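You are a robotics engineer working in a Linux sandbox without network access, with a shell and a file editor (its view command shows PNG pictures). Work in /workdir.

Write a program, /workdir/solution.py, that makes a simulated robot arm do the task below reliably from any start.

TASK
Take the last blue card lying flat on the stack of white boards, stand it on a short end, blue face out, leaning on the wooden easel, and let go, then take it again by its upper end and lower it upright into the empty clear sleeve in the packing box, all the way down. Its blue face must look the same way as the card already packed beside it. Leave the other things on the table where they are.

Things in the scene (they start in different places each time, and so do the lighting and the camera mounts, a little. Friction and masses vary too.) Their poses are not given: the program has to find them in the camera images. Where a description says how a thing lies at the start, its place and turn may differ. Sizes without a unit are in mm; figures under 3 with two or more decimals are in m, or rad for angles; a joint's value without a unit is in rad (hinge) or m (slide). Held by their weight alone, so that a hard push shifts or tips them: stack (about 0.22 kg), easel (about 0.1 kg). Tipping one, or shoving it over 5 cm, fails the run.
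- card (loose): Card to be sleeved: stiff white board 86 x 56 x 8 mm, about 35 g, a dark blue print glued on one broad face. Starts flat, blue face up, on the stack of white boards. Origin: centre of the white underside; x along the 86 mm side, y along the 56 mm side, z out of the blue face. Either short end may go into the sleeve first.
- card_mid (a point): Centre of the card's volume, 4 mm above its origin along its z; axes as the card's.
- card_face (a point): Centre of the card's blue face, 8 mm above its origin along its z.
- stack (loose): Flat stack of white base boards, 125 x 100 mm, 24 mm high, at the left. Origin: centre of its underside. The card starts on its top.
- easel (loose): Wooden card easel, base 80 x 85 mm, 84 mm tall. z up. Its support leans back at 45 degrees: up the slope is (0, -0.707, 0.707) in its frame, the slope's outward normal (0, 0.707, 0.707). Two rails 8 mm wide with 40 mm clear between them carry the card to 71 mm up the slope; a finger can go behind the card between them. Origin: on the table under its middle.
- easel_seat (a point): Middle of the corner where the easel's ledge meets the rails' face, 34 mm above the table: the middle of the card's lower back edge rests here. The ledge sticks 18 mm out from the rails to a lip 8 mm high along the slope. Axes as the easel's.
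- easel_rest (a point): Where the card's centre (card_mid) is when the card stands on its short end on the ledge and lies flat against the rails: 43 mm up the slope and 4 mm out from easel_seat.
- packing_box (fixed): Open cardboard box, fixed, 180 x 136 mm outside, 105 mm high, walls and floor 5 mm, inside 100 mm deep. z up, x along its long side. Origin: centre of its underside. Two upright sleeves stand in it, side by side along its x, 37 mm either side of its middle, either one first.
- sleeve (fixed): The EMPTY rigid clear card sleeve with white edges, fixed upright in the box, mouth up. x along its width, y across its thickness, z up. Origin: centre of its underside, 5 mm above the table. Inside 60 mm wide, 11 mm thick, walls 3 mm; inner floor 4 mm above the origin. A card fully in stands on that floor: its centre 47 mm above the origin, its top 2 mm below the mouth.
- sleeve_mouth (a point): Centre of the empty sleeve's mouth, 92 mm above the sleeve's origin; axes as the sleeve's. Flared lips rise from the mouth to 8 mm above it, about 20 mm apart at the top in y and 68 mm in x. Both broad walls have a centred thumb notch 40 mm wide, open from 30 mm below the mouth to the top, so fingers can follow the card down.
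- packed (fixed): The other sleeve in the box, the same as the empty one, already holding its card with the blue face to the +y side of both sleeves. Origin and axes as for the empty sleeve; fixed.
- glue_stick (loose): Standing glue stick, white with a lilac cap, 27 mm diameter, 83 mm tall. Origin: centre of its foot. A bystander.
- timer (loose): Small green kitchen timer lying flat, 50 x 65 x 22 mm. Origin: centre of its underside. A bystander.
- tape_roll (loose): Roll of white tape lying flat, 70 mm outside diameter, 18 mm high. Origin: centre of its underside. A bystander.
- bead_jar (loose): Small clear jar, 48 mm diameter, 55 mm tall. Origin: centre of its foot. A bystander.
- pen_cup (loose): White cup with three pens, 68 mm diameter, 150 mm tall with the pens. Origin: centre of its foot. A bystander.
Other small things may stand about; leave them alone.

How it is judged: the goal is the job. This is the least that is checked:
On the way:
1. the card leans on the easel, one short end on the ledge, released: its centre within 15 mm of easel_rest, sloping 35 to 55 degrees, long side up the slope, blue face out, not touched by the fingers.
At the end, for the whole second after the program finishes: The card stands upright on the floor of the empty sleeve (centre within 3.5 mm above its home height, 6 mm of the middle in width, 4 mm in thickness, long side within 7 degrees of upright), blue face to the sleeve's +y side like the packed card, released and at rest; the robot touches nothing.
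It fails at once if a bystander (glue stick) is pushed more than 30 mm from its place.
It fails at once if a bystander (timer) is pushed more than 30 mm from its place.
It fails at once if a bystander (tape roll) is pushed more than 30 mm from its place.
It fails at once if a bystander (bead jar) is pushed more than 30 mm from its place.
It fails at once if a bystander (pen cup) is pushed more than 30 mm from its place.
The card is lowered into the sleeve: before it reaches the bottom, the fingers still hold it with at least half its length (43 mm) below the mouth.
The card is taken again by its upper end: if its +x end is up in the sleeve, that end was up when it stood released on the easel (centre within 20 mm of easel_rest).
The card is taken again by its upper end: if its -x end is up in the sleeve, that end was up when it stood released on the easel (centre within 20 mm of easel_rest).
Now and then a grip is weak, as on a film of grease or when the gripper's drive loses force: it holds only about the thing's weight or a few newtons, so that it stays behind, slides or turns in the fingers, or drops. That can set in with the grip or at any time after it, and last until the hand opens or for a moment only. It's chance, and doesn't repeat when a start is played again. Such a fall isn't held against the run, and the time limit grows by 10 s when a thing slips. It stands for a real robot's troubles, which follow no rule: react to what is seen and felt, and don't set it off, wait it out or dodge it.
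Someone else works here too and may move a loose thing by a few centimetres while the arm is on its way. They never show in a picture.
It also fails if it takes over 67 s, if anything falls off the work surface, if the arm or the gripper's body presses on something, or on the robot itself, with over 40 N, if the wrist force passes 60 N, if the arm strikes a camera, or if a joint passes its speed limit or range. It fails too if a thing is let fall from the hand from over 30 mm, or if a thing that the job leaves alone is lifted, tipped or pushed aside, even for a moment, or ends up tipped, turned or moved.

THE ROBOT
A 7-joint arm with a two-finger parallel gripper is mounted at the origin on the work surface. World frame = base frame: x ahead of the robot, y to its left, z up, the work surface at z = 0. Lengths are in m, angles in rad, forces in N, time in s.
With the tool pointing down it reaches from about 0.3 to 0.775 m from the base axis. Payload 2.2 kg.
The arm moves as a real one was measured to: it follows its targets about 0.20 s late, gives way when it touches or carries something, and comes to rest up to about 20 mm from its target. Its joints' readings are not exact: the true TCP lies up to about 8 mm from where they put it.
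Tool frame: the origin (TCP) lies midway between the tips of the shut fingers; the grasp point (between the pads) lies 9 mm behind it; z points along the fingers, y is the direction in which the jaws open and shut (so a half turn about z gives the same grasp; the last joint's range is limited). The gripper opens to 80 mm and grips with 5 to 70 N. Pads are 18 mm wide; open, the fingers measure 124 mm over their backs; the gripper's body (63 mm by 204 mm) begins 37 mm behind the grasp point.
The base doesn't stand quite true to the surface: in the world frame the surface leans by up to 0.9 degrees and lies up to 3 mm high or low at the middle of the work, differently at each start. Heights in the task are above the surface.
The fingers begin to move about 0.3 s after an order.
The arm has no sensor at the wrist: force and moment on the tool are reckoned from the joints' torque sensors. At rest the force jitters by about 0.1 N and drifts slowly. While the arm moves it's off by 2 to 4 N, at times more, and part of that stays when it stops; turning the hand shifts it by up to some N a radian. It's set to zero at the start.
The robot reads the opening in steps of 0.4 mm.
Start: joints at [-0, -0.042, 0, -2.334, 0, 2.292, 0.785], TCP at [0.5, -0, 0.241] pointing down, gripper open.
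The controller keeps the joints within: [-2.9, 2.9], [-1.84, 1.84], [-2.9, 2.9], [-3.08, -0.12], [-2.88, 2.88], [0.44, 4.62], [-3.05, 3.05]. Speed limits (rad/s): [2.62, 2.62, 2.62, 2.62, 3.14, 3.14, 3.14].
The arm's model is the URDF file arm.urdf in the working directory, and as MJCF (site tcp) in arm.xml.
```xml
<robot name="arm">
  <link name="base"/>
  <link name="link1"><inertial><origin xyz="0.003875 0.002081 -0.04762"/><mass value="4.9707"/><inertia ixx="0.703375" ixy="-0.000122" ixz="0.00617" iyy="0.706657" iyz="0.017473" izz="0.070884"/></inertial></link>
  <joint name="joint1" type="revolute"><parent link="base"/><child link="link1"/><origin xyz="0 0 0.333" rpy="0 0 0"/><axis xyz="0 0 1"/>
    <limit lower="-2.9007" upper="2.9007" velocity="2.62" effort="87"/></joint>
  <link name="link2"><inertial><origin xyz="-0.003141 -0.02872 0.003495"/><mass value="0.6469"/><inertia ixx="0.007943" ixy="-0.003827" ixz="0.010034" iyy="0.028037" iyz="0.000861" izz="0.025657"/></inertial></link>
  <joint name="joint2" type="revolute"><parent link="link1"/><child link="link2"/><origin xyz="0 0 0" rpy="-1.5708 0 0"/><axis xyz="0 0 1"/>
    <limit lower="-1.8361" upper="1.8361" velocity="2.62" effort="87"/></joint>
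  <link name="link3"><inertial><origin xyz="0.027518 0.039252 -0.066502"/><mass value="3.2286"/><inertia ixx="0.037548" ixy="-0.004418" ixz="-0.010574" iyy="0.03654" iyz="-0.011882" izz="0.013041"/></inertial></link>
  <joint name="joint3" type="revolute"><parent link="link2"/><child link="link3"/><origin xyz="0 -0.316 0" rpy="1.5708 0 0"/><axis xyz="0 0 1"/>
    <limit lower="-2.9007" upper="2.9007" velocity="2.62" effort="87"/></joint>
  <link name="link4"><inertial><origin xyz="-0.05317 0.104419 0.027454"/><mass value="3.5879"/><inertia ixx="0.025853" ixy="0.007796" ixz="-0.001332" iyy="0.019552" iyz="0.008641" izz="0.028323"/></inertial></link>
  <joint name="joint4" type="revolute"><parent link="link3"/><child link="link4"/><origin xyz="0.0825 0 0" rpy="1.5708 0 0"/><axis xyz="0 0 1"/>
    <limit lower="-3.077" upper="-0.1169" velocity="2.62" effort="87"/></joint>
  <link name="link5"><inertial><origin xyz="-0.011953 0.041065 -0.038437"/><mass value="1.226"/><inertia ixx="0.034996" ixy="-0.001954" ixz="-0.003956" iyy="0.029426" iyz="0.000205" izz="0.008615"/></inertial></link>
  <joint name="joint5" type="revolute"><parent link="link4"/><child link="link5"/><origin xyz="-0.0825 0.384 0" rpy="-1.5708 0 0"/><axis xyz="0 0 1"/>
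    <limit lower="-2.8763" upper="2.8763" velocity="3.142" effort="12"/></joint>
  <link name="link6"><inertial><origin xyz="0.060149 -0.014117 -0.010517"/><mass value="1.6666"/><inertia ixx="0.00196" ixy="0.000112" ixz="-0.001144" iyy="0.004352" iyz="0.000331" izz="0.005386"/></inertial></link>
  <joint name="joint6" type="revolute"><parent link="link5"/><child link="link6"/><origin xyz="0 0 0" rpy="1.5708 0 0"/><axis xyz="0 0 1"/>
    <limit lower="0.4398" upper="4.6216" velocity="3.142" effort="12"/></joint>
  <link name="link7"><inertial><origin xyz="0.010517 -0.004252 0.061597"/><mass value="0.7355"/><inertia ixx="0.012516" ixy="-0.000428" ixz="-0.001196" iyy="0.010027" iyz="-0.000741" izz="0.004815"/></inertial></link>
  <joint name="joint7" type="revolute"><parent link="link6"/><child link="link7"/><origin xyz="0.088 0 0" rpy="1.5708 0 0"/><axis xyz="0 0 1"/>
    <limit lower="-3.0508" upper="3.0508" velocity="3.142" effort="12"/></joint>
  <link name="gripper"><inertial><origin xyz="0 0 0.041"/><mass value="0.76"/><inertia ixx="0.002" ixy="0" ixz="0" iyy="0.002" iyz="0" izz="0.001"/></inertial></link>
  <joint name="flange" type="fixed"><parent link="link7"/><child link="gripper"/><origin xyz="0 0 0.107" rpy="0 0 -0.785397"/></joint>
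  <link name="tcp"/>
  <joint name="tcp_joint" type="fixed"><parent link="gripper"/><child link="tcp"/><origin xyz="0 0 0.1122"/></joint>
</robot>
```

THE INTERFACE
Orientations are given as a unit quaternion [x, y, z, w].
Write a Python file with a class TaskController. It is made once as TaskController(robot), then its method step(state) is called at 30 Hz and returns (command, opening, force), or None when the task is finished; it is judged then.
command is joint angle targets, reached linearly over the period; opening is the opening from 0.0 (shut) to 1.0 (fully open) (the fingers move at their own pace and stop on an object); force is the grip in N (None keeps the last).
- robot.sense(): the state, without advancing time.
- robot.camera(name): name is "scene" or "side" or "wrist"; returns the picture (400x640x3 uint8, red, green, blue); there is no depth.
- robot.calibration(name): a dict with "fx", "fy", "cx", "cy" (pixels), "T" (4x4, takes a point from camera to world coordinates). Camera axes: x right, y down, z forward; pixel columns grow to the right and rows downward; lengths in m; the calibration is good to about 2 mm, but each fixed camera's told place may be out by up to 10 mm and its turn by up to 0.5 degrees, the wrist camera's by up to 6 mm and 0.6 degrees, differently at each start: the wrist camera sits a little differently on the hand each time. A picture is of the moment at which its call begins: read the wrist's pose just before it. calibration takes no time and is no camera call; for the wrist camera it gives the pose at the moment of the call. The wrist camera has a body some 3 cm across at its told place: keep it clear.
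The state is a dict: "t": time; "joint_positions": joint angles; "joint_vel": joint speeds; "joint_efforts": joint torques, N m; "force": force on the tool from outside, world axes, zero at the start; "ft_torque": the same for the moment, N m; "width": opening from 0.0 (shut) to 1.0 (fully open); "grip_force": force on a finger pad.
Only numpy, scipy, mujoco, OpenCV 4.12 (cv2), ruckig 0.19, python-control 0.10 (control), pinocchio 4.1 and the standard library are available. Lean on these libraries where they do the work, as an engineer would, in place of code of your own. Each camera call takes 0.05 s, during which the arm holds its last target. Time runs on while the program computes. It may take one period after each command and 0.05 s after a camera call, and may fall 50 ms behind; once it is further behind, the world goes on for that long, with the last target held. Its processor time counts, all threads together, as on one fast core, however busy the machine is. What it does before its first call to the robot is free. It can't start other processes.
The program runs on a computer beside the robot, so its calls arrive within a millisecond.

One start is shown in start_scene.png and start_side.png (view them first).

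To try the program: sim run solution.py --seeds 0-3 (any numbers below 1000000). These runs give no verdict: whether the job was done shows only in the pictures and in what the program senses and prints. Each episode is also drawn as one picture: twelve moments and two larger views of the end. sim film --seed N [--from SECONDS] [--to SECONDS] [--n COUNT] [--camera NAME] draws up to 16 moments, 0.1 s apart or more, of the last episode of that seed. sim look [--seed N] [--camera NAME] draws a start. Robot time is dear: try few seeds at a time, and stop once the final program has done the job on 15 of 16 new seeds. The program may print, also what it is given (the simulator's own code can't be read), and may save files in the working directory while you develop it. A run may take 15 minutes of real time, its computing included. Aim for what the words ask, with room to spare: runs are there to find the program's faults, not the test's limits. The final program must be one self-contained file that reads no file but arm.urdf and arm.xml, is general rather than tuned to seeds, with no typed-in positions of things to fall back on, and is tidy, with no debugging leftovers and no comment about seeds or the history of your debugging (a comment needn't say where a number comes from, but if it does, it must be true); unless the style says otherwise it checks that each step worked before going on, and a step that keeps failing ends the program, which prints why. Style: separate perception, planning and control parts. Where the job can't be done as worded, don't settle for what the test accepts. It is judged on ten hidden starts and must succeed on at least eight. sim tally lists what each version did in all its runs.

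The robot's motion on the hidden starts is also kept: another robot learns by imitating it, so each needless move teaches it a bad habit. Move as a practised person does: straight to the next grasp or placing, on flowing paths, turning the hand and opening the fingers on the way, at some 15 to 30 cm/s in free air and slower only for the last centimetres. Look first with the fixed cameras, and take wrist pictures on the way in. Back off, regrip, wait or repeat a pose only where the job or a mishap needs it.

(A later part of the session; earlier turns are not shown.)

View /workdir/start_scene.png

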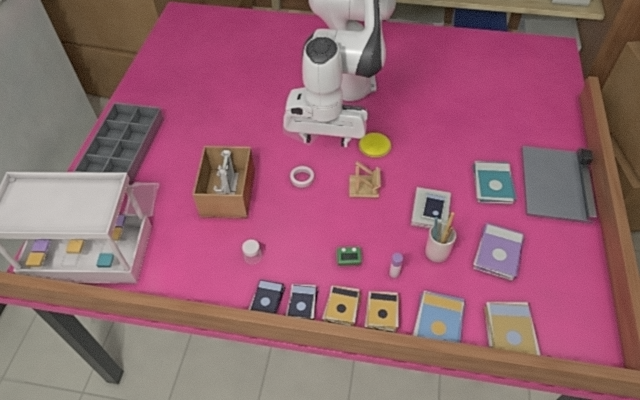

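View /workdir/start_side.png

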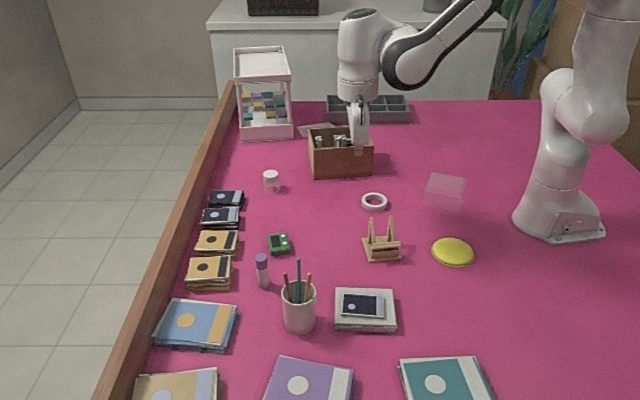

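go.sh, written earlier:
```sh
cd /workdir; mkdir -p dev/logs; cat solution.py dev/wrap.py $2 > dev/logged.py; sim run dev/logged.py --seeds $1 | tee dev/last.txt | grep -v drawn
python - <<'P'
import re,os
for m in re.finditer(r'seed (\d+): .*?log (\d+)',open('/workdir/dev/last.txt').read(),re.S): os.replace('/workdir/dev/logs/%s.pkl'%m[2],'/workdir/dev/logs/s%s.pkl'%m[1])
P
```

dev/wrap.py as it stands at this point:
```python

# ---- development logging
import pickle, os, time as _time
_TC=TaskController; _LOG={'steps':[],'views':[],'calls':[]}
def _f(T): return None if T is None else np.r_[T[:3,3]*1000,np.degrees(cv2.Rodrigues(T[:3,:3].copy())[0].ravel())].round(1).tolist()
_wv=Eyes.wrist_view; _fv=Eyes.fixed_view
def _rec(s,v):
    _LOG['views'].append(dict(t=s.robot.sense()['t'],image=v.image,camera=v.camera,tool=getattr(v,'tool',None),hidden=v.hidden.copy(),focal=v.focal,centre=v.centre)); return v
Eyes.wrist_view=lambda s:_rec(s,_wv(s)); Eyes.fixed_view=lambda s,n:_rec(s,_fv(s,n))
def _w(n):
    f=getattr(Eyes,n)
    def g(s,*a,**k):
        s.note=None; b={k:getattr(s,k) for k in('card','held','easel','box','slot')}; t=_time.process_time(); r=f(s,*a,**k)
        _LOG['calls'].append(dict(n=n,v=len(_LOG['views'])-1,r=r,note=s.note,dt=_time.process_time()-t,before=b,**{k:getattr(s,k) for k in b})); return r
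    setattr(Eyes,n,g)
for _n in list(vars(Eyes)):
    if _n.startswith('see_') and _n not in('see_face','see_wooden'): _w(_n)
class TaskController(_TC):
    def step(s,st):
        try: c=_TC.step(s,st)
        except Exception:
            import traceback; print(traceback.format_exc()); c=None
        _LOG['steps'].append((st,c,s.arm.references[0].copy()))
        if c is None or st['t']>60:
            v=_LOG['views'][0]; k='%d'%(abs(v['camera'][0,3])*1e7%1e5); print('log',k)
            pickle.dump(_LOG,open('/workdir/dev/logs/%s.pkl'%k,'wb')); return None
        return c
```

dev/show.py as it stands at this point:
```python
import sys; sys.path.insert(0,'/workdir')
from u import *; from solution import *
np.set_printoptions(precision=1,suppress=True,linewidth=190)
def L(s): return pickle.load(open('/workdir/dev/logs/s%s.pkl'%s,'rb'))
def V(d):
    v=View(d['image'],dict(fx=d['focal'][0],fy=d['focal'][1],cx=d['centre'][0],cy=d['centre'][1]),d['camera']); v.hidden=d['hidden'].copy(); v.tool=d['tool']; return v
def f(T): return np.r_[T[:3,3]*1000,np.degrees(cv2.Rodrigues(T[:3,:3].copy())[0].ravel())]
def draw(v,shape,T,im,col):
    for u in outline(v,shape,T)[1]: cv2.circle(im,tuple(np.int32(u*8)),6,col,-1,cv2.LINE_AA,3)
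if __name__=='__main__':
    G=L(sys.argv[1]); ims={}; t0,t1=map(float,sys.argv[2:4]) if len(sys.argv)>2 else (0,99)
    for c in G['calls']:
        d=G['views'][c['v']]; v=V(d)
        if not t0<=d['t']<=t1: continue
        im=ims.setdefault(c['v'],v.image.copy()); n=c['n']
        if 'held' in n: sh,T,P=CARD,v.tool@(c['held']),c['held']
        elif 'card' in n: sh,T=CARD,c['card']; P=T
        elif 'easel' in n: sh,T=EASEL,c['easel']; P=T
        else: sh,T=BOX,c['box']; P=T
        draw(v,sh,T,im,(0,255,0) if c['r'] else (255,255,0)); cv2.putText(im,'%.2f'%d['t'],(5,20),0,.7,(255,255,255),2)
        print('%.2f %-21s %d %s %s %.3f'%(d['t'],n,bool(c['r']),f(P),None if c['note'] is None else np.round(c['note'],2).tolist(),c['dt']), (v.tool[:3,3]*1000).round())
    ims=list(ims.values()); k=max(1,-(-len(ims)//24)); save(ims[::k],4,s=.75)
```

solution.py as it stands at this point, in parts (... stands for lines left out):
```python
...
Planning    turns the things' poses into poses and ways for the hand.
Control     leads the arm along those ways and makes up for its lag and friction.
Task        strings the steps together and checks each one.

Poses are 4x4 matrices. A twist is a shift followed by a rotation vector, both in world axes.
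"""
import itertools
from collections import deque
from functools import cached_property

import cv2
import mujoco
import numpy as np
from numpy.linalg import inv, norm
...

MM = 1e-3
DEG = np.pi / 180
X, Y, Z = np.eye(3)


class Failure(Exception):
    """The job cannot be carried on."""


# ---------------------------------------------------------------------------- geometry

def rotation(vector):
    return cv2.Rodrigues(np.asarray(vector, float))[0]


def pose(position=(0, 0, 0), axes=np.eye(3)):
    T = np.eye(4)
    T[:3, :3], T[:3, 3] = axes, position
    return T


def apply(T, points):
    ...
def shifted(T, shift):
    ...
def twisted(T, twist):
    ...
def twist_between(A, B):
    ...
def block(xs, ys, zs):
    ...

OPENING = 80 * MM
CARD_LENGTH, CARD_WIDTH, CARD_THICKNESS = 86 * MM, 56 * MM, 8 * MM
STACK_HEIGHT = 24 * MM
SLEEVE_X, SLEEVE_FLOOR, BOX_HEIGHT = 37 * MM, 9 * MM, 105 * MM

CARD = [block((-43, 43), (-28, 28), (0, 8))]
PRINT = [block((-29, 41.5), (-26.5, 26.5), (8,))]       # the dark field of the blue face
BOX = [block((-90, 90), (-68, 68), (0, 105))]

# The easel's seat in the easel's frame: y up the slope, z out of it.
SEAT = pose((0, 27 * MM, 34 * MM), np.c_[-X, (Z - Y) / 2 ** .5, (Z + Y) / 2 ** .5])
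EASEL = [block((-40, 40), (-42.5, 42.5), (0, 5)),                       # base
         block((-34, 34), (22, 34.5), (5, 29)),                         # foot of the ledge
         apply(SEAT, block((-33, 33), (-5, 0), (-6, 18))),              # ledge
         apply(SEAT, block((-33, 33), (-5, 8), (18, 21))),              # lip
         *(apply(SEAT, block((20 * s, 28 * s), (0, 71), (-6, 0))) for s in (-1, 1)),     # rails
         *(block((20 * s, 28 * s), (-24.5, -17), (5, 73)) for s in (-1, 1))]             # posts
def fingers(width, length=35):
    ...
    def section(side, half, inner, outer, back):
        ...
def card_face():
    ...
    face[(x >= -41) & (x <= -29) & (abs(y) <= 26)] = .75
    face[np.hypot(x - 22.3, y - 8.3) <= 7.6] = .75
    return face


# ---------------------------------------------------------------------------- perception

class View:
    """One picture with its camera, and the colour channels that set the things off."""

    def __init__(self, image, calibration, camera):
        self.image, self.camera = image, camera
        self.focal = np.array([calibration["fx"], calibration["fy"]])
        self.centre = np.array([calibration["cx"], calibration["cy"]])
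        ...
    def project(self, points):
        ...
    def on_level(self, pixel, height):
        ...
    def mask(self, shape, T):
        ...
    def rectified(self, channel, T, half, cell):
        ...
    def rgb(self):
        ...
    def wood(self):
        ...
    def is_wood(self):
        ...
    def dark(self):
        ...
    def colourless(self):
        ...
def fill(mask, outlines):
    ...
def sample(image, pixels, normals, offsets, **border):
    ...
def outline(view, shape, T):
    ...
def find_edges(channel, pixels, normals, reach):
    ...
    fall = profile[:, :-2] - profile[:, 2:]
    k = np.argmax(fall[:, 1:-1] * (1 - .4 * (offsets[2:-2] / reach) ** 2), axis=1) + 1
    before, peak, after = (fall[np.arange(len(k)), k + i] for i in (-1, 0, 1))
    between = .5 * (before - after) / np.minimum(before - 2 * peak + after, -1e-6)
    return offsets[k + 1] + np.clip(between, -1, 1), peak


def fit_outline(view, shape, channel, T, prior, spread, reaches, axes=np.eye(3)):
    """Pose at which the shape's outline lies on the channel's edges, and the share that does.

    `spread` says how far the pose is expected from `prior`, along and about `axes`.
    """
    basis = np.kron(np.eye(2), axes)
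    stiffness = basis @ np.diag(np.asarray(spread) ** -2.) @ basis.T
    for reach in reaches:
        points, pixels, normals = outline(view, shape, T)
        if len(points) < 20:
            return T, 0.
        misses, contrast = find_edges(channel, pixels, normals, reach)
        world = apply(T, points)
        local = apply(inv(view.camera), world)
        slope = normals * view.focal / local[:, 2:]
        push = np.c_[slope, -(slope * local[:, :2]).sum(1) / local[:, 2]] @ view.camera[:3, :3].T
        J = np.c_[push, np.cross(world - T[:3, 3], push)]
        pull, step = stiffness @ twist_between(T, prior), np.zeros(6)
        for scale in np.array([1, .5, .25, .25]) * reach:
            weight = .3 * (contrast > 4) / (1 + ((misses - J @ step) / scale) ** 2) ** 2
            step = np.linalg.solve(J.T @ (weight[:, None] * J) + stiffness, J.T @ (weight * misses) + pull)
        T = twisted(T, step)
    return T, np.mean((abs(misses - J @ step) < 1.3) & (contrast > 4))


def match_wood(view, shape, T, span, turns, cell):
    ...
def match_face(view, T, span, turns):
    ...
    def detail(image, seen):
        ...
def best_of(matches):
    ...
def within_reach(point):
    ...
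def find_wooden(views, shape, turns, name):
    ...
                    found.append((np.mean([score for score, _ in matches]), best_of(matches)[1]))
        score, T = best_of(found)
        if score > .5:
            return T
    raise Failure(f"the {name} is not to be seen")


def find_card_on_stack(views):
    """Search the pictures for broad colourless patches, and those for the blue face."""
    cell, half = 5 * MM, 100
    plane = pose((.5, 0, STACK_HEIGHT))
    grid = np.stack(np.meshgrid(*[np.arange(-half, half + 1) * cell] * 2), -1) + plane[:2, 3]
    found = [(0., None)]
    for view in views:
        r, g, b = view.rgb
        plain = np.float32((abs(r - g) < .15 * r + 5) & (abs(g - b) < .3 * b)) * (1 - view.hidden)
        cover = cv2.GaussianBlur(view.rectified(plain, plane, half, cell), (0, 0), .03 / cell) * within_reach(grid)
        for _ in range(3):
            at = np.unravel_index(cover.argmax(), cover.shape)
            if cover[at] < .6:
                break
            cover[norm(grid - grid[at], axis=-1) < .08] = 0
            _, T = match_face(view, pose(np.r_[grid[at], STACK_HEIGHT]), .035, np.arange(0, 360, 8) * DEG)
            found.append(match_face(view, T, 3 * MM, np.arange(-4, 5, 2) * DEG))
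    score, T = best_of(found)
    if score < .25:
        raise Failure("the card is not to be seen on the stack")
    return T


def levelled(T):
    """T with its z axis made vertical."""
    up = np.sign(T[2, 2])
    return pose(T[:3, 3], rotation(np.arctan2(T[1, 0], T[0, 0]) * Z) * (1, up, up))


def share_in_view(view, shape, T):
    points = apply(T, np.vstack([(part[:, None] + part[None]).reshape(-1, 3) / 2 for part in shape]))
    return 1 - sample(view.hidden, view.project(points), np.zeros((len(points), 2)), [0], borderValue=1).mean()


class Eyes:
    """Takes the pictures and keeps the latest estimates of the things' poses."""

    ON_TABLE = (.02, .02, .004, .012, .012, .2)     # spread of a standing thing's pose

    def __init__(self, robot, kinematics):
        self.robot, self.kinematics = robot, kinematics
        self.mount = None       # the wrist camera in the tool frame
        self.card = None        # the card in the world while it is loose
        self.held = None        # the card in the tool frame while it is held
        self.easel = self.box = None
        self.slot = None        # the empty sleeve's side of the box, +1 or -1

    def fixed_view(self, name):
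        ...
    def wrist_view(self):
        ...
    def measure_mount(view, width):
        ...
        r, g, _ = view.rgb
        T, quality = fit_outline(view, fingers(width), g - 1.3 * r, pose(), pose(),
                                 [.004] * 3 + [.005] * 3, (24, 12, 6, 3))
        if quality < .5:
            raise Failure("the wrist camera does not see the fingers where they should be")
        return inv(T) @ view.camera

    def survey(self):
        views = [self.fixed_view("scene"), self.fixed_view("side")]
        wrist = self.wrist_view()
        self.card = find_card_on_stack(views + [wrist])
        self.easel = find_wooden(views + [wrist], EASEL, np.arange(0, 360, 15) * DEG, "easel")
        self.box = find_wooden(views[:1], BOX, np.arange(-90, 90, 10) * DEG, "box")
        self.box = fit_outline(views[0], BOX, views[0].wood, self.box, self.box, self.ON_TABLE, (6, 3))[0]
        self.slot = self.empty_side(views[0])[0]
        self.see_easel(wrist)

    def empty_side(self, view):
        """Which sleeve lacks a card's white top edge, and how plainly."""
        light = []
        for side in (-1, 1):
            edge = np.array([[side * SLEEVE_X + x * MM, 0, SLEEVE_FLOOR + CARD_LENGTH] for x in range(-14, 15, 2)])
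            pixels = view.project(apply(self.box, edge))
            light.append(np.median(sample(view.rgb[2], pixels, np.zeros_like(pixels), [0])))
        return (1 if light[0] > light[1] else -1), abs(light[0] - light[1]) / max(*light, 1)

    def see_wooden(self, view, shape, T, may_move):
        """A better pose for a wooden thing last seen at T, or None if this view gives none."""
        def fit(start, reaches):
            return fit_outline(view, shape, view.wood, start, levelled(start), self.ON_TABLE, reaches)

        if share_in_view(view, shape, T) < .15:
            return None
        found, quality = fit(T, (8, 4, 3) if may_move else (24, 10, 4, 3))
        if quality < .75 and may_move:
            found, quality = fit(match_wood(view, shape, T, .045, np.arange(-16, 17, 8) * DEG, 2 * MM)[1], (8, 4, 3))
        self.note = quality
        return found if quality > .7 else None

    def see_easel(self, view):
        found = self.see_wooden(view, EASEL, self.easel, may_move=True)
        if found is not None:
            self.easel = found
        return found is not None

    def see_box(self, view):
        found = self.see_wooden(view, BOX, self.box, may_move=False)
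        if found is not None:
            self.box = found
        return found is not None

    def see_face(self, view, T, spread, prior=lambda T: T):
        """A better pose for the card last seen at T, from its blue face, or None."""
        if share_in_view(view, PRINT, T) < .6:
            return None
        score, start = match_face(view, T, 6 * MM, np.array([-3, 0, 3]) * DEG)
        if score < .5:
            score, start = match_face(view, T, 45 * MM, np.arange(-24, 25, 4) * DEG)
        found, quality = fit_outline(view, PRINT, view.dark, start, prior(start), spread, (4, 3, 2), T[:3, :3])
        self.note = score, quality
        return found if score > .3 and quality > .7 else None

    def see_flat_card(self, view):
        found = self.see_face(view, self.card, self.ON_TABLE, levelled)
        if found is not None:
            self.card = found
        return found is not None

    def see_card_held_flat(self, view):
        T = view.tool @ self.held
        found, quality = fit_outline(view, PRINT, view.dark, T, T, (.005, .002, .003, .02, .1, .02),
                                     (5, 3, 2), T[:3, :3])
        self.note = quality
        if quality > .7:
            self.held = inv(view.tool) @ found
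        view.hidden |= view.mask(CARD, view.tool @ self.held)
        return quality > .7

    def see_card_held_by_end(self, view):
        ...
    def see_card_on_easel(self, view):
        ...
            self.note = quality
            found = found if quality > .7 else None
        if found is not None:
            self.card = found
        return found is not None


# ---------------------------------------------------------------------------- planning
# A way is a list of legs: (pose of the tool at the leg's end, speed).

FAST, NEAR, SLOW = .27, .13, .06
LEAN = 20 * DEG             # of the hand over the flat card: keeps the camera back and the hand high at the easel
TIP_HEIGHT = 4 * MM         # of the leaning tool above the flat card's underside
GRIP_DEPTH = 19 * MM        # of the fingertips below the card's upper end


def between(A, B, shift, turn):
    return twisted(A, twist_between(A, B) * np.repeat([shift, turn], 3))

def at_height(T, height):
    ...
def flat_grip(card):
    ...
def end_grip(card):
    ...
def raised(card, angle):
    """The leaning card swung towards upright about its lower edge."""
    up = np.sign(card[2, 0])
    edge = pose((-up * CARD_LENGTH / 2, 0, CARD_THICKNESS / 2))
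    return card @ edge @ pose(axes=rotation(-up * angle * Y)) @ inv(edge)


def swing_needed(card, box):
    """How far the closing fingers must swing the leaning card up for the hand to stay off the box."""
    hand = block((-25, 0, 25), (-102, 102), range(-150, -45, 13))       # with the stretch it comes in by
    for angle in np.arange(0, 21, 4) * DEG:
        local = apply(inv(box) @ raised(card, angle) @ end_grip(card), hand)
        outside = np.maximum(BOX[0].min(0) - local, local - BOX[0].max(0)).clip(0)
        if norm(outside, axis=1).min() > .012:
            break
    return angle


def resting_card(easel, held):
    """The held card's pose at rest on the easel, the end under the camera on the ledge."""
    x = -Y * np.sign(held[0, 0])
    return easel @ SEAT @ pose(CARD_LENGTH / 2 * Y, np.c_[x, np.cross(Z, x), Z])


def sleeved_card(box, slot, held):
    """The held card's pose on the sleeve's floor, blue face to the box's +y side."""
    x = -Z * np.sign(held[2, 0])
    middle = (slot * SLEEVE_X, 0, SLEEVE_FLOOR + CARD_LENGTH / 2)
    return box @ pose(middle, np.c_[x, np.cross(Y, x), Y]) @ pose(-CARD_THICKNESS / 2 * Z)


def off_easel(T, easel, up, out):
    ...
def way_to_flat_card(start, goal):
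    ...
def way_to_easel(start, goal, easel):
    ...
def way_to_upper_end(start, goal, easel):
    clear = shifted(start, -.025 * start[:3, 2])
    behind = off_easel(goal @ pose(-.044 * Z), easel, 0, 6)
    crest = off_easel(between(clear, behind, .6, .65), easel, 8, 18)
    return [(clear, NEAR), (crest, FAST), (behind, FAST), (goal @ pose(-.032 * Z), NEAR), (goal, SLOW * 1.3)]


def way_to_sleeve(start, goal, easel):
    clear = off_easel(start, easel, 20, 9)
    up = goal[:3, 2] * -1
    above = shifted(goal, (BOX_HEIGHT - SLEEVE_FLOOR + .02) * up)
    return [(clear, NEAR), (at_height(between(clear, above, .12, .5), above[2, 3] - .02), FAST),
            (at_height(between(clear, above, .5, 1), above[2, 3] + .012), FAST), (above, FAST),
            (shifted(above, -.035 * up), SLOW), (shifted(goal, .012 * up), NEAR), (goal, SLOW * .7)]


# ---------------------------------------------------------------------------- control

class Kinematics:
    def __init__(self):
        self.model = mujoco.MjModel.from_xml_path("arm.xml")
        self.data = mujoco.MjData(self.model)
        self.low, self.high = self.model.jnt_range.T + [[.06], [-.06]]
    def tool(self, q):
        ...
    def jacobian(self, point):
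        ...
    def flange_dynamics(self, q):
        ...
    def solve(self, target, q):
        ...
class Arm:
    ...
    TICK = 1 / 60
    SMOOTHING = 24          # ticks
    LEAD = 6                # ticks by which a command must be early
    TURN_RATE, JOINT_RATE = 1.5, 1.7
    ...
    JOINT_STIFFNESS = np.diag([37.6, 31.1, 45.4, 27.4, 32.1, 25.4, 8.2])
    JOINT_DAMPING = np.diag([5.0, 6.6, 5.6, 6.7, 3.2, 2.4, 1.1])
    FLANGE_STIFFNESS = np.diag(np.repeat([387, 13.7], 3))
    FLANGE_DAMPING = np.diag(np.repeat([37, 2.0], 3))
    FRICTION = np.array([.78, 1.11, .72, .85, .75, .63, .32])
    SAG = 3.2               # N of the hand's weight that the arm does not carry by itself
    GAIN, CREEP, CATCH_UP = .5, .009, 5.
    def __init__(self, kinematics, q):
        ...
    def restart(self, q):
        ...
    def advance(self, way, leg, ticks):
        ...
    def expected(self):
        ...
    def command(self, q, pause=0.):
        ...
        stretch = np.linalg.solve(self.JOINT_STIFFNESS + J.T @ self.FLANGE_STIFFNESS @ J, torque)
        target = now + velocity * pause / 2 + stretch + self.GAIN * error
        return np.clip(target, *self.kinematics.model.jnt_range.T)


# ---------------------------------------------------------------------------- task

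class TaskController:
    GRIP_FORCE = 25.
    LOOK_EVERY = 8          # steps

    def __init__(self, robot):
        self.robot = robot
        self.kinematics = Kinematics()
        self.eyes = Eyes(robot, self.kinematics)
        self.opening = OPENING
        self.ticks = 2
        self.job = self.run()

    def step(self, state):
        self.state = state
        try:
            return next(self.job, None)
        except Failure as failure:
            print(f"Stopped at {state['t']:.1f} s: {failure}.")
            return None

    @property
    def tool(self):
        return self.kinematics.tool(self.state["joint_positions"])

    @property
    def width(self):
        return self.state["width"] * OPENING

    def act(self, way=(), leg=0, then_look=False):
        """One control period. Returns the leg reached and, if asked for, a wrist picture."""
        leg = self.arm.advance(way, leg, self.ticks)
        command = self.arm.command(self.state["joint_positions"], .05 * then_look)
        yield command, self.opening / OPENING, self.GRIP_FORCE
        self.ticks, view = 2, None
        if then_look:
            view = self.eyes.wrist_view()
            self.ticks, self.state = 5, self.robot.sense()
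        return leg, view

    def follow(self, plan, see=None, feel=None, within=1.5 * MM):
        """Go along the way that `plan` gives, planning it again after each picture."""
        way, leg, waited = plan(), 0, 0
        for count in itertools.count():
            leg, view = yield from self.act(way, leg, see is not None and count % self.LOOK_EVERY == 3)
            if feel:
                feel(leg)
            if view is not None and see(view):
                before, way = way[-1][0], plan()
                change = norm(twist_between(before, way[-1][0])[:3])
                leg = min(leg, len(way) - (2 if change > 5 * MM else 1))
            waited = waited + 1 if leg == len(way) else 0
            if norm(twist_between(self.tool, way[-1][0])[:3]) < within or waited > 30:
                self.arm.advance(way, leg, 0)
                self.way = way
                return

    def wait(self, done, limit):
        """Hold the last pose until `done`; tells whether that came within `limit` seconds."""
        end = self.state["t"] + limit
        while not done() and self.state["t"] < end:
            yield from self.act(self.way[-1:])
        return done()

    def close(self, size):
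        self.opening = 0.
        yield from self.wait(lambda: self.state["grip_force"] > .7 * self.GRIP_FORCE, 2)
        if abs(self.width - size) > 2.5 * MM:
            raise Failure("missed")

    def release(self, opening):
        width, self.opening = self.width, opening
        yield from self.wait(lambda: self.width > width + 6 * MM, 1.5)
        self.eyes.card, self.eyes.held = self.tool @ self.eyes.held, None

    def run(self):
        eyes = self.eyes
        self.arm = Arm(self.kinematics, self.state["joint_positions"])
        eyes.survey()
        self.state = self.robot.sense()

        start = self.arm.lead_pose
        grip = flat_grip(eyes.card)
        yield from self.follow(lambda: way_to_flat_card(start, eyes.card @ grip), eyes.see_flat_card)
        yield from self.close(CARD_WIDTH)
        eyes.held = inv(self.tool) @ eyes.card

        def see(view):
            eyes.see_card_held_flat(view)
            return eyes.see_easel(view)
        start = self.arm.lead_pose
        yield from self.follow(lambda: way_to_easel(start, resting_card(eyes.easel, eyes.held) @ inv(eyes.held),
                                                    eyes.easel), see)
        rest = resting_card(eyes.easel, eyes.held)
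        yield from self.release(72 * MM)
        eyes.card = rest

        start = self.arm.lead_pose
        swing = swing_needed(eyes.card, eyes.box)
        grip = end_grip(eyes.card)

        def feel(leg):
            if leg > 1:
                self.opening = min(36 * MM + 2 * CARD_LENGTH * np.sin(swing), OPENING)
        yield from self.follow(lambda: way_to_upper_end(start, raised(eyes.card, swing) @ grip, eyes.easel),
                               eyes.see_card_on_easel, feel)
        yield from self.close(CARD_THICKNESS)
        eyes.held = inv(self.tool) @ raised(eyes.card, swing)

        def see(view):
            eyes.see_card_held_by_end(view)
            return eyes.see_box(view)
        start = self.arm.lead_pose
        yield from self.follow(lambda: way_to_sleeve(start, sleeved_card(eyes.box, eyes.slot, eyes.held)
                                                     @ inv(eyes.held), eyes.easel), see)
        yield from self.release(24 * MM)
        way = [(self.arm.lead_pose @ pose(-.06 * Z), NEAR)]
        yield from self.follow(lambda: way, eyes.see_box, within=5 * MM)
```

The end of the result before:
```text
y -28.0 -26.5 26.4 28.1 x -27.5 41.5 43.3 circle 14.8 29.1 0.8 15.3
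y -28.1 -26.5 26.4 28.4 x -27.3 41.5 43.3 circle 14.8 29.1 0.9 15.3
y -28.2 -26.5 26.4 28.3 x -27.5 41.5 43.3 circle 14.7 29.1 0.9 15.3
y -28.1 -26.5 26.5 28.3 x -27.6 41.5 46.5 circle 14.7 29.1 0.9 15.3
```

```bash
cd /workdir; python - <<'E'
s=open('solution.py').read()
s=s.replace("prior, spread, reaches, axes=np.eye(3)):","prior, spread, reaches, axes=np.eye(3), bloom=0.):")
s=s.replace("""along and about `axes`.
""","""along and about `axes`.
    `bloom` is the number of pixels by which brighter surroundings eat into the shape.
""")
s=s.replace("        world = apply(T, points)\n","        misses += bloom\n        world = apply(T, points)\n")
s=s.replace("spread, (4, 3, 2), T[:3, :3])","spread, (4, 3, 2),\n                                     T[:3, :3], BLOOM)").replace("(5, 3, 2), T[:3, :3])","(5, 3, 2), T[:3, :3], BLOOM)")
s=s.replace("class View:","BLOOM = .55     # pixels by which white spreads over the dark print\n\n\nclass View:")
s=s.replace("block((-29, 41.5), (-26.5","block((-28.6, 41.5), (-26.5")
open('solution.py','w').write(s)
E
cat > dev/z3.py <<'E'
from show import *; import solution
G=L(0)
for b in (0,-.2,-.4,-.6,.2):
  out=[];rel=[]
  for i,c in enumerate(G['calls']):
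    if c['n']=='see_easel' and c['r']:
        v=V(G['views'][c['v']]); T=c['easel']
        for o in G['calls']:
            if o['v']==c['v'] and 'card' in o['n']: v.hidden|=v.mask(CARD,v.tool@o['held'] if 'held' in o['n'] else o['card']); oo=o
        T,q=fit_outline(v,EASEL,v.wood,T,levelled(T),(.02,.02,.02,.012,.012,.2),(3,3,3),bloom=b); P,u,N=outline(v,EASEL,T); d,s=find_edges(v.wood,u,N,3); out.append(np.minimum(abs(d+b),1).mean())
        if 6<G['views'][c['v']]['t']<7.3:
            v=V(G['views'][c['v']]); C=oo['card']
            for k in range(3): C,q=fit_outline(v,PRINT,v.dark,C,C,(.01,.01,.01,.02,.02,.05),(3,2),C[:3,:3],BLOOM)
            rel.append(f(inv(T@SEAT)@C)[:3])
  print(b,np.mean(out).round(3),*rel)
E
python dev/z3.py
```

```text
0 0.251 [-0.6 42.6 -1. ] [-0.3 43.2 -2.1] [ 1.4 43.4 -4.4] [ 0.6 41.8 -1.8] [ 0.6 40.3 -0.8]
-0.2 0.256 [-0.6 42.5 -0.8] [-0.3 43.2 -1.6] [ 1.2 43.5 -3.9] [ 0.4 42.1 -1.3] [ 0.3 40.7 -0.5]
-0.4 0.269 [-0.6 42.5 -0.6] [-0.3 43.2 -1.3] [ 1.1 43.6 -3.4] [ 0.2 42.4 -0.8] [ 0.  41.1 -0.2]
-0.6 0.276 [-0.6 42.5 -0.4] [-0.3 43.2 -1. ] [ 0.9 43.7 -2.9] [-0.  42.7 -0.4] [-0.2 41.5  0.1]
0.2 0.259 [-0.6 42.6 -1.2] [-0.3 43.1 -2.4] [ 1.5 43.3 -4.8] [ 0.8 41.4 -2.3] [ 0.9 39.9 -1.1]
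```

```bash
cd /workdir; python - <<'E'
s=open('solution.py').read()
def cut(a,b,new):
    global s
    i=s.index(a); j=s.index(b,i) if b else len(s); s=s[:i]+new+s[j:]
s=s.replace('''    """The job cannot be carried on."""
''','''    """The job cannot be carried on."""


class Mishap(Exception):
    """A step went wrong and may be tried again."""


class Blocked(Mishap):
    """The hand or the card ran into something."""
''')
s=s.replace("from collections import deque","from collections import Counter, deque")
cut('def find_card_on_stack','def levelled','''def find_lying_card(views, heights, least_cover):
    """Search the pictures for broad colourless patches, and those for the blue face at the given heights."""
    cell, half = 5 * MM, 100
    plane = pose((.5, 0, np.mean(heights)))
    grid = np.stack(np.meshgrid(*[np.arange(-half, half + 1) * cell] * 2), -1) + plane[:2, 3]
    found = [(0., None)]
    for view in views:
        r, g, b = view.rgb
        plain = np.float32((abs(r - g) < .15 * r + 5) & (abs(g - b) < .3 * b)) * (1 - view.hidden)
        cover = cv2.GaussianBlur(view.rectified(plain, plane, half, cell), (0, 0), .03 / cell) * within_reach(grid)
        for _ in range(3):
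            at = np.unravel_index(cover.argmax(), cover.shape)
            if cover[at] < least_cover:
                break
            cover[norm(grid - grid[at], axis=-1) < .08] = 0
            for height in heights:
                _, T = match_face(view, pose(np.r_[grid[at], height]), .035, np.arange(0, 360, 8) * DEG)
                found.append(match_face(view, T, 3 * MM, np.arange(-4, 5, 2) * DEG))
    return best_of(found)


def patch_colour(view, T, points):
    """Median colour at the given points of a thing, or None if they are hidden."""
    pixels = view.project(apply(T, points))
    if sample(view.hidden, pixels, 0 * pixels, [0], borderValue=1).mean() > .3:
        return None
    return np.array([np.median(sample(channel, pixels, 0 * pixels, [0])) for channel in view.rgb])


def top_edges(view, box):
    """Brightness where a sleeved card's white top edge would be, for the -x and the +x sleeve."""
    colours = [patch_colour(view, box, block(side * SLEEVE_X / MM + np.arange(-14, 15, 2), (0,), (95,)))
               for side in (-1, 1)]
    return None if any(colour is None for colour in colours) else np.array(colours)[:, 2]


''')
cut('    def survey(self):','    def see_wooden','''    def survey(self):
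        scene, side, wrist = views = self.fixed_view("scene"), self.fixed_view("side"), self.wrist_view()
        score, self.card = find_lying_card(views, [STACK_HEIGHT], .6)
        if score < .25:
            raise Failure("the card is not to be seen on the stack")
        self.find_easel(views)
        self.see_easel(wrist)
        box = find_wooden([scene], BOX, np.arange(-90, 90, 10) * DEG, "box")
        self.box = self.box_from_afar = fit_outline(scene, BOX, scene.wood, box, box, self.ON_TABLE, (6, 3))[0]
        self.emptiness = -np.diff(np.log(top_edges(scene, self.box)))[0]

    def find_easel(self, views):
        self.easel = find_wooden(views, EASEL, np.arange(0, 360, 15) * DEG, "easel")

    @property
    def slot(self):
        """The empty sleeve's side of the box, -1 or 1."""
        return 1 if self.emptiness > 0 else -1

    def see_sleeves(self, view):
        """From beside the box, add to the evidence of which sleeve is empty and which side is blue."""
        camera = apply(inv(self.box), view.camera[:3, 3])
        edges = top_edges(view, self.box)
        if edges is None or not .25 < abs(camera[1]) / (camera[2] - BOX_HEIGHT) < 1.3:
            return
        self.emptiness -= np.diff(np.log(edges))[0]
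        near = np.sign(camera[1])
        notch = block(-self.slot * SLEEVE_X / MM + np.arange(-14, 15, 2), (4 * near,), (72, 75, 78))
        colour = patch_colour(view, self.box, notch)
        if colour is not None:
            self.note = edges, colour
            self.blueness += near * np.log(.55 * edges.max() / max(colour[0], 20))

    def both_sleeves_full(self):
        edges = top_edges(self.fixed_view("scene"), self.box_from_afar)
        self.note = edges
        return edges.min() > .8 * edges.max()

''')
s=s.replace("""        self.slot = None        # the empty sleeve's side of the box, +1 or -1
""","""        self.box_from_afar = None       # as the scene camera places it
        self.emptiness = 0.     # evidence that the box's +x sleeve is the empty one
        self.blueness = 0.      # evidence that the packed card's blue face is on the box's +y side
""")
s=s.replace("""            self.box = found
""","""            self.box = found
            self.see_sleeves(view)
""")
cut('    def see_flat_card','# ---------------------------------------------------------------------------- planning','''    def see_lying_card(self, view):
        if self.card[2, 2] > np.cos(4 * DEG):
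            found = self.see_face(view, self.card, self.ON_TABLE, levelled)
        else:
            found = self.see_face(view, self.card, self.ASKEW)
        if found is not None:
            self.card = found
        return found is not None

    def see_card_on_easel(self, view):
        """Follow the easel with the card on it; the blue face tells where on the ledge the card stands."""
        on_easel, hand = inv(self.easel) @ self.card, view.hidden
        view.hidden = hand | view.mask(CARD, self.card)
        seen = self.see_easel(view)
        view.hidden = hand
        self.card = T = self.easel @ on_easel
        sight = view.camera[:3, 3] - T[:3, 3]
        if seen and sight @ T[:3, 2] > .6 * norm(sight):
            found = self.see_face(view, T, (.005, .005, .002, .01, .01, .05))
            if found is not None:
                shift = apply(inv(T), found[:3, 3])
                self.card = found if max(abs(shift[[0, 2]])) > 6 * MM else T @ pose(shift * Y)
                self.face_seen = True
        return seen

    def see_card_held_flat(self, view):
        """Measure the card between the fingers, which may have let it slide or swivel."""
        def fit(held, reaches):
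            T = view.tool @ held
            return fit_outline(view, PRINT, view.dark, T, T, (.005, .002, .003, .02, .1, .02), reaches,
                               T[:3, :3], BLOOM)

        found, quality = fit(self.held, (5, 3, 2))
        if quality < .8:
            pads = pose(-4 * MM * Z)
            swivels = [pads @ pose(axes=rotation(angle * DEG * Y)) @ inv(pads) @ self.held for angle in range(-48, 49, 8)]
            _, T = best_of([match_face(view, view.tool @ held, 8 * MM, [0]) for held in swivels])
            found, quality = fit(inv(view.tool) @ T, (8, 4, 2))
        self.note = quality
        if quality >= .8:
            self.held = inv(view.tool) @ found
        view.hidden |= view.mask(CARD, view.tool @ self.held)
        return quality >= .8

    def see_card_held_by_end(self, view):
        """Measure how the card, seen edge on, has slid or swivelled, from its two corners nearest the camera."""
        corners = apply(self.held, block((-43, 43), (-28, 28), (4,)))
        corners = corners[np.argsort(corners[:, 0])[2:]]
        pads = np.array([0, 0, -9 * MM])
        slides, angles = np.arange(-16, 16.1, .5) * MM, np.arange(-25, 25.1, .5) * DEG
        swivels = np.array([rotation(angle * Y) for angle in angles])
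        moved = (corners - pads + slides[:, None, None, None] * Z) @ swivels.transpose(0, 2, 1) + pads
        rows = np.sort(view.project(apply(view.tool, moved))[..., 1], axis=-1)

        line = view.project(apply(view.tool, corners))
        down = np.arange(view.image.shape[0] - 20.)
        pixels = np.c_[line[0, 0] + (down - line[0, 1]) * np.divide(*(line[1] - line[0])), down]
        profile = np.array([sample(c, pixels, np.tile([1., 0], (len(down), 1)), range(-4, 5)).mean(1) for c in view.rgb])
        steps = norm(np.gradient(profile, axis=1), axis=0)
        steps = np.tanh(np.maximum(steps - cv2.medianBlur(np.float32(steps[None]), 5)[0] * 0 - 1.5, 0) / 4)
        lower, upper = np.interp(rows, down, steps, 0, 0).transpose(2, 0, 1)
        # No other step may lie on the card's smooth side between the two corners.
        inside = -np.diff(np.interp(rows + (4, -4), down, np.cumsum(steps)), axis=-1)[..., 0]
        score = lower + upper + .3 * inside - .1 * np.hypot(slides[:, None] / (5 * MM), angles / (5 * DEG)) ** .5
        i, j = np.unravel_index(score.argmax(), score.shape)
        self.note = lower[i, j], upper[i, j], inside[i, j], slides[i] / MM, angles[j] / DEG
        seen = min(lower[i, j], upper[i, j]) > .4 and inside[i, j] > -2
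        if seen:
            self.held = pose(pads, swivels[j]) @ pose(slides[i] * Z - pads) @ self.held
        return seen

    def find_card_again(self):
        """Look for the card from above. Returns where it is: "easel", "lying" or None."""
        view = self.wrist_view()
        self.see_easel(view)
        rests = [resting_card(self.easel, end) for end in (-1, 1)]
        on_easel = best_of([match_face(view, T, 15 * MM, np.arange(-8, 9, 4) * DEG) for T in rests])
        score, T = find_lying_card([view], [0, STACK_HEIGHT], .35)
        if on_easel[0] > max(score, .35):
            self.card = on_easel[1]
            return "easel"
        if T is None:
            return None
        tilts = [T @ pose(axes=rotation((x * DEG, y * DEG, 0))) for x in (-20, 0, 20) for y in (-20, 0, 20)]
        _, T = best_of([match_face(view, tilt, 8 * MM, np.arange(-6, 7, 3) * DEG) for tilt in tilts])
        T = self.see_face(view, T, self.ASKEW)
        if T is None:
            return None
        self.card = T
        return "lying"


''')
s=s.replace("""# spread of a standing thing's pose
""","""# spread of a standing thing's pose
    ASKEW = (.02, .02, .02, .2, .2, .2)             # and of a fallen one's
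""")
cut('def resting_card','def sleeved_card','''def resting_card(easel, lower_end):
    """The card's pose at rest on the easel, blue face out, standing on its +x (1) or -x (-1) end."""
    x = -Y * lower_end
    return easel @ SEAT @ pose(CARD_LENGTH / 2 * Y, np.c_[x, np.cross(Z, x), Z])


''')
cut('def way_to_sleeve','# ---------------------------------------------------------------------------- control','''def way_into_sleeve(goal, up):
    above = shifted(goal, (BOX_HEIGHT - SLEEVE_FLOOR + .02) * up)
    return [(above, FAST), (shifted(above, -.035 * up), SLOW), (shifted(goal, .012 * up), NEAR),
            (shifted(goal, -1 * MM * up), SLOW * .7)]


def way_off_easel(start, above, easel):
    clear = off_easel(start, easel, 20, 9)
    return [(clear, NEAR), (at_height(between(clear, above, .12, .5), above[2, 3] - .02), FAST),
            (at_height(between(clear, above, .5, 1), above[2, 3] + .012), FAST)]


def way_to_lookout(start, spot):
    """Up, and to where the wrist camera looks down on the spot from well above all things."""
    heading = np.arctan2(spot[1], spot[0])
    lookout = pose((spot[0], spot[1], .24), rotation(heading * Z) * (1, -1, -1))
    return [(at_height(start @ pose(-.02 * Z), max(start[2, 3] + .04, .16)), FAST), (lookout, FAST)]


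''')
s=s.replace("TIP_HEIGHT = 4 * MM  ","TIP_HEIGHT = 4 * MM  ")
cut('class TaskController',None,'''class TaskController:
    GRIP_FORCE = 25.
    LOOK_EVERY = 8          # periods
    TRIES = 3

    def __init__(self, robot):
        self.robot = robot
        self.kinematics = Kinematics()
        self.eyes = Eyes(robot, self.kinematics)
        self.arm = self.state = self.goal = None
        self.opening = OPENING
        self.ticks = 2
        self.job = self.run()

    def step(self, state):
        self.state = state
        try:
            return next(self.job, None)
        except Failure as failure:
            print(f"Stopped at {state['t']:.1f} s: {failure}.")
            return None

    def run(self):
        self.arm = Arm(self.kinematics, self.state["joint_positions"])
        self.eyes.survey()
        step, mishaps = self.take_lying_card, Counter()
        while step:
            try:
                step = yield from step()
            except Mishap as mishap:
                print(f"At {self.state['t']:.1f} s: {mishap}.")
                mishaps[step] += 1
                if mishaps[step] == self.TRIES:
                    raise Failure(f"'{step.__name__.replace('_', ' ')}' went wrong {self.TRIES} times")
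                if self.eyes.held is None:
                    step = self.look_for_card
        print(f"Done at {self.state['t']:.1f} s: the card is in the sleeve.")

    # The steps. Each returns the one that follows it.

    def take_lying_card(self):
        eyes, start = self.eyes, self.arm.lead_pose
        grip = flat_grip(eyes.card)

        def see(view):
            eyes.see_easel(view)
            return eyes.see_lying_card(view)

        self.opening = OPENING
        yield from self.follow(lambda: way_to_flat_card(start, eyes.card @ grip), see, careful=1)
        yield from self.close(CARD_WIDTH)
        eyes.held = inv(self.tool) @ eyes.card
        return self.stand_on_easel

    def stand_on_easel(self):
        eyes, start = self.eyes, self.arm.lead_pose
        end = np.sign(eyes.held[0, 0])

        def plan():
            return way_to_easel(start, resting_card(eyes.easel, end) @ inv(eyes.held), eyes.easel)

        def see(view):
            held = eyes.see_card_held_flat(view)
            return eyes.see_easel(view) and held

        yield from self.follow(plan, see, careful=2)
        yield from self.release(72 * MM)
        eyes.card = resting_card(eyes.easel, end)
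        return self.take_by_upper_end

    def take_by_upper_end(self):
        eyes, start = self.eyes, self.arm.lead_pose
        swing, grip = swing_needed(eyes.card, eyes.box), end_grip(eyes.card)
        eyes.face_seen = False

        def plan():
            return way_to_upper_end(start, raised(eyes.card, swing) @ grip, eyes.easel)

        def see(view):
            if self.leg > 0:
                self.opening = min(36 * MM + 2 * CARD_LENGTH * np.sin(swing), OPENING)
            return eyes.see_card_on_easel(view) and eyes.face_seen

        yield from self.follow(plan, see, careful=1)
        yield from self.close(CARD_THICKNESS)
        eyes.held = pinched(inv(self.tool) @ raised(eyes.card, swing))
        return self.carry_to_sleeve

    def carry_to_sleeve(self):
        return self.lower_into_sleeve(self.arm.lead_pose)

    def lower_into_sleeve(self, from_easel=None):
        eyes = self.eyes

        def home():
            return sleeved_card(eyes.box, eyes.slot, eyes.held)

        def height():
            """Of the card above the sleeve's floor."""
            return (self.tool @ eyes.held)[2, 3] - home()[2, 3]

        def plan():
            way = way_into_sleeve(home() @ inv(eyes.held), eyes.box[:3, 2])
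            return way if from_easel is None else way_off_easel(from_easel, way[0][0], eyes.easel) + way

        def see(view):
            if self.leg > 0:
                eyes.see_card_held_by_end(view)
            view.hidden |= view.mask(CARD, view.tool @ eyes.held)
            return eyes.see_box(view)

        try:
            yield from self.follow(plan, see, careful=3)
        except Blocked:
            if height() > GRIP_DEPTH:
                raise
        yield from self.release(24 * MM)
        way = [(self.arm.lead_pose @ pose(-.06 * Z), NEAR)]
        yield from self.follow(lambda: way)
        if not eyes.both_sleeves_full():
            raise Mishap("the card is not to be seen in the sleeve")

    def look_for_card(self):
        self.opening = OPENING
        way = way_to_lookout(self.arm.lead_pose, self.eyes.card[:3, 3])
        yield from self.follow(lambda: way)
        place = self.eyes.find_card_again()
        if place is None:
            raise Mishap("the card is not to be seen")
        return {"easel": self.take_by_upper_end, "lying": self.take_lying_card}[place]

    # What the steps are made of.

    @property
    def tool(self):
        return self.kinematics.tool(self.state["joint_positions"])

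    @property
    def width(self):
        return self.state["width"] * OPENING

    def act(self, then_look=False):
        """Command one period; returns a wrist picture taken after it, if asked for."""
        command = self.arm.command(self.state["joint_positions"], .05 * then_look)
        yield command, self.opening / OPENING, self.GRIP_FORCE
        self.ticks = 5 if then_look else 2
        if then_look:
            view = self.eyes.wrist_view()
            self.state = self.robot.sense()
            return view

    def follow(self, plan, see=None, careful=0):
        """Go along the way that `plan` gives, planning it again after each picture.

        `see` takes a picture and tells whether the target was found in it. The last `careful` legs
        are begun only with the target in sight, and are broken off if something is in the way.
        """
        way, self.leg = plan(), 0
        gate = len(way) - careful
        last_seen, waiting, holding = -np.inf, 0, self.width
        for count in itertools.count():
            now = self.state["t"]
            barred = careful and self.leg <= gate and now - last_seen > .7
            self.leg = self.arm.advance(way[:gate] if barred else way, self.leg, self.ticks)
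            self.goal, expected = way[-1][0], self.arm.expected()
            waiting = waiting + 1 if barred and self.leg == gate else 0
            if waiting > 45:
                raise Mishap("the target is out of sight")
            if self.eyes.held is not None and self.width < holding - 4 * MM:
                self.eyes.card, self.eyes.held = self.tool @ self.eyes.held, None
                raise Mishap("the card slipped from the fingers")
            if careful and self.leg >= gate and norm(self.tool[:3, 3] - expected[:3, 3]) > 6 * MM:
                self.arm.restart(self.state["joint_positions"])
                self.goal = self.tool
                raise Blocked("something is in the way")
            if self.leg == len(way) and norm(twist_between(expected, self.goal) * np.repeat([1, .05], 3)) < 1.5 * MM:
                self.ticks = 0
                return
            view = yield from self.act(then_look=see is not None and count % self.LOOK_EVERY == 3)
            if view is not None:
                if see(view):
                    last_seen = now
                way = plan()
                moved = norm(way[-1][0][:3, 3] - self.goal[:3, 3]) > 6 * MM
                self.leg = min(self.leg, gate - 1 if moved else len(way) - 1)

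    def wait(self, done, limit):
        """Stay at the last goal until `done`; tells whether that came within `limit` seconds."""
        end = self.state["t"] + limit
        while not done() and self.state["t"] < end:
            self.arm.advance([(self.goal, SLOW)], 0, self.ticks)
            yield from self.act()
        return done()

    def close(self, size):
        self.opening = 0.
        firm = yield from self.wait(lambda: self.state["grip_force"] > .7 * self.GRIP_FORCE
                                    and self.width < size + 2 * MM, .8 + (self.width - size) / .08)
        if abs(self.width - size) > 3 * MM:
            raise Mishap("the fingers missed the card")

    def release(self, opening):
        width, self.opening = self.width, opening
        self.eyes.card, self.eyes.held = self.tool @ self.eyes.held, None
        if not (yield from self.wait(lambda: self.width > width + 4 * MM, 2)):
            raise Failure("the fingers do not open")
''')
s=s.replace('''def swing_needed''','''def pinched(held):
    """The card's pose in the tool frame once the pads have squared and centred its faces."""
    z = Y * np.sign(held[1, 2])
    x = held[:3, 0] * (1, 0, 1) / norm(held[::2, 0])
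    return pose(held[:3, 3] * (1, 0, 1) - z * CARD_THICKNESS / 2, np.c_[x, np.cross(z, x), z])


def swing_needed''')
s=s.replace("""        return self.carry_to_sleeve

    def carry_to_sleeve(self):
        return self.lower_into_sleeve(self.arm.lead_pose)

    def lower_into_sleeve(self, from_easel=None):
        eyes = self.eyes
""","""        return self.lower_into_sleeve

    def lower_into_sleeve(self):
        eyes, start = self.eyes, self.arm.lead_pose
        at_easel = norm(start[:2, 3] - eyes.easel[:2, 3]) < norm(start[:2, 3] - eyes.box[:2, 3])
""").replace("return way if from_easel is None else way_off_easel(from_easel, way[0][0], eyes.easel) + way","return way_off_easel(start, way[0][0], eyes.easel) + way if at_easel else way")
s=s.replace(" - cv2.medianBlur(np.float32(steps[None]), 5)[0] * 0","")
open('solution.py','w').write(s)
s=open('dev/wrap.py').read()
s=s.replace("'box','slot')","'box','emptiness','blueness')").replace("if _n.startswith('see_') and","if (_n.startswith('see_') or _n in('both_sleeves_full','find_card_again')) and")
open('dev/wrap.py','w').write(s)
s=open('dev/show.py').read()
s=s.replace("np.round(c['note'],2).tolist()","np.round(np.hstack([c['note']] if np.isscalar(c['note']) else list(c['note'])),2).tolist()").replace("(v.tool[:3,3]*1000).round())","None if v.tool is None else (v.tool[:3,3]*1000).round())").replace("n=c['n']\n","n=c['n']\n        if c['r'] is False and c['note'] is None: continue\n")
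open('dev/show.py','w').write(s)
E
bash dev/go.sh 1-6
```

```text
seed 1: ran (16.35 s, 0.57 s of it while the program computed)
  peaks (forces smoothed over 0.04 s; joint_speed as a share of its limit): {'wrist_N': 26.96, 'joint_speed': 0.6}
  printed:
    At 13.5 s: something is in the way.
    At 13.7 s: something is in the way.
    At 15.0 s: something is in the way.
    Stopped at 15.0 s: 'lower into sleeve' went wrong 3 times.
    log 6159
seed 2: ran (14.91 s, 0.38 s of it while the program computed)
  peaks (forces smoothed over 0.04 s; joint_speed as a share of its limit): {'wrist_N': 4.87, 'joint_speed': 0.6}; upsets: ['easel was moved 19 mm at 1.1 s']
  printed:
    At 13.1 s: something is in the way.
    At 13.4 s: something is in the way.
    At 13.5 s: something is in the way.
    Stopped at 13.5 s: 'lower into sleeve' went wrong 3 times.
    log 56906
seed 3: ran (16.44 s, 0.53 s of it while the program computed)
  peaks (forces smoothed over 0.04 s; joint_speed as a share of its limit): {'wrist_N': 21.82, 'joint_speed': 0.61}; upsets: ['easel was moved 25 mm at 1.0 s']
  printed:
    At 13.1 s: something is in the way.
    At 13.3 s: something is in the way.
    At 15.1 s: something is in the way.
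    Stopped at 15.0 s: 'lower into sleeve' went wrong 3 times.
    log 8359
seed 4: ran (15.74 s, 0.47 s of it while the program computed)
  peaks (forces smoothed over 0.04 s; joint_speed as a share of its limit): {'wrist_N': 22.02, 'joint_speed': 0.6}
  printed:
    At 12.4 s: something is in the way.
    At 12.6 s: something is in the way.
    At 14.4 s: something is in the way.
    Stopped at 14.3 s: 'lower into sleeve' went wrong 3 times.
    log 76771
seed 5: ran (16.98 s, 0.52 s of it while the program computed)
  peaks (forces smoothed over 0.04 s; joint_speed as a share of its limit): {'wrist_N': 13.49, 'joint_speed': 0.6}
  printed:
    At 12.0 s: something is in the way.
    At 15.5 s: something is in the way.
    At 15.7 s: something is in the way.
    Stopped at 15.7 s: 'lower into sleeve' went wrong 3 times.
    log 95529
seed 6: ran (18.51 s, 1.18 s of it while the program computed)
  peaks (forces smoothed over 0.04 s; joint_speed as a share of its limit): {'wrist_N': 3.71, 'joint_speed': 0.6}
  printed:
    At 14.0 s: the card is not to be seen in the sleeve.
    At 15.1 s: the card is not to be seen.
    At 16.0 s: the card is not to be seen.
    At 16.9 s: the card is not to be seen.
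    Stopped at 16.9 s: 'look for card' went wrong 3 times.
    log 69862
6 run
```

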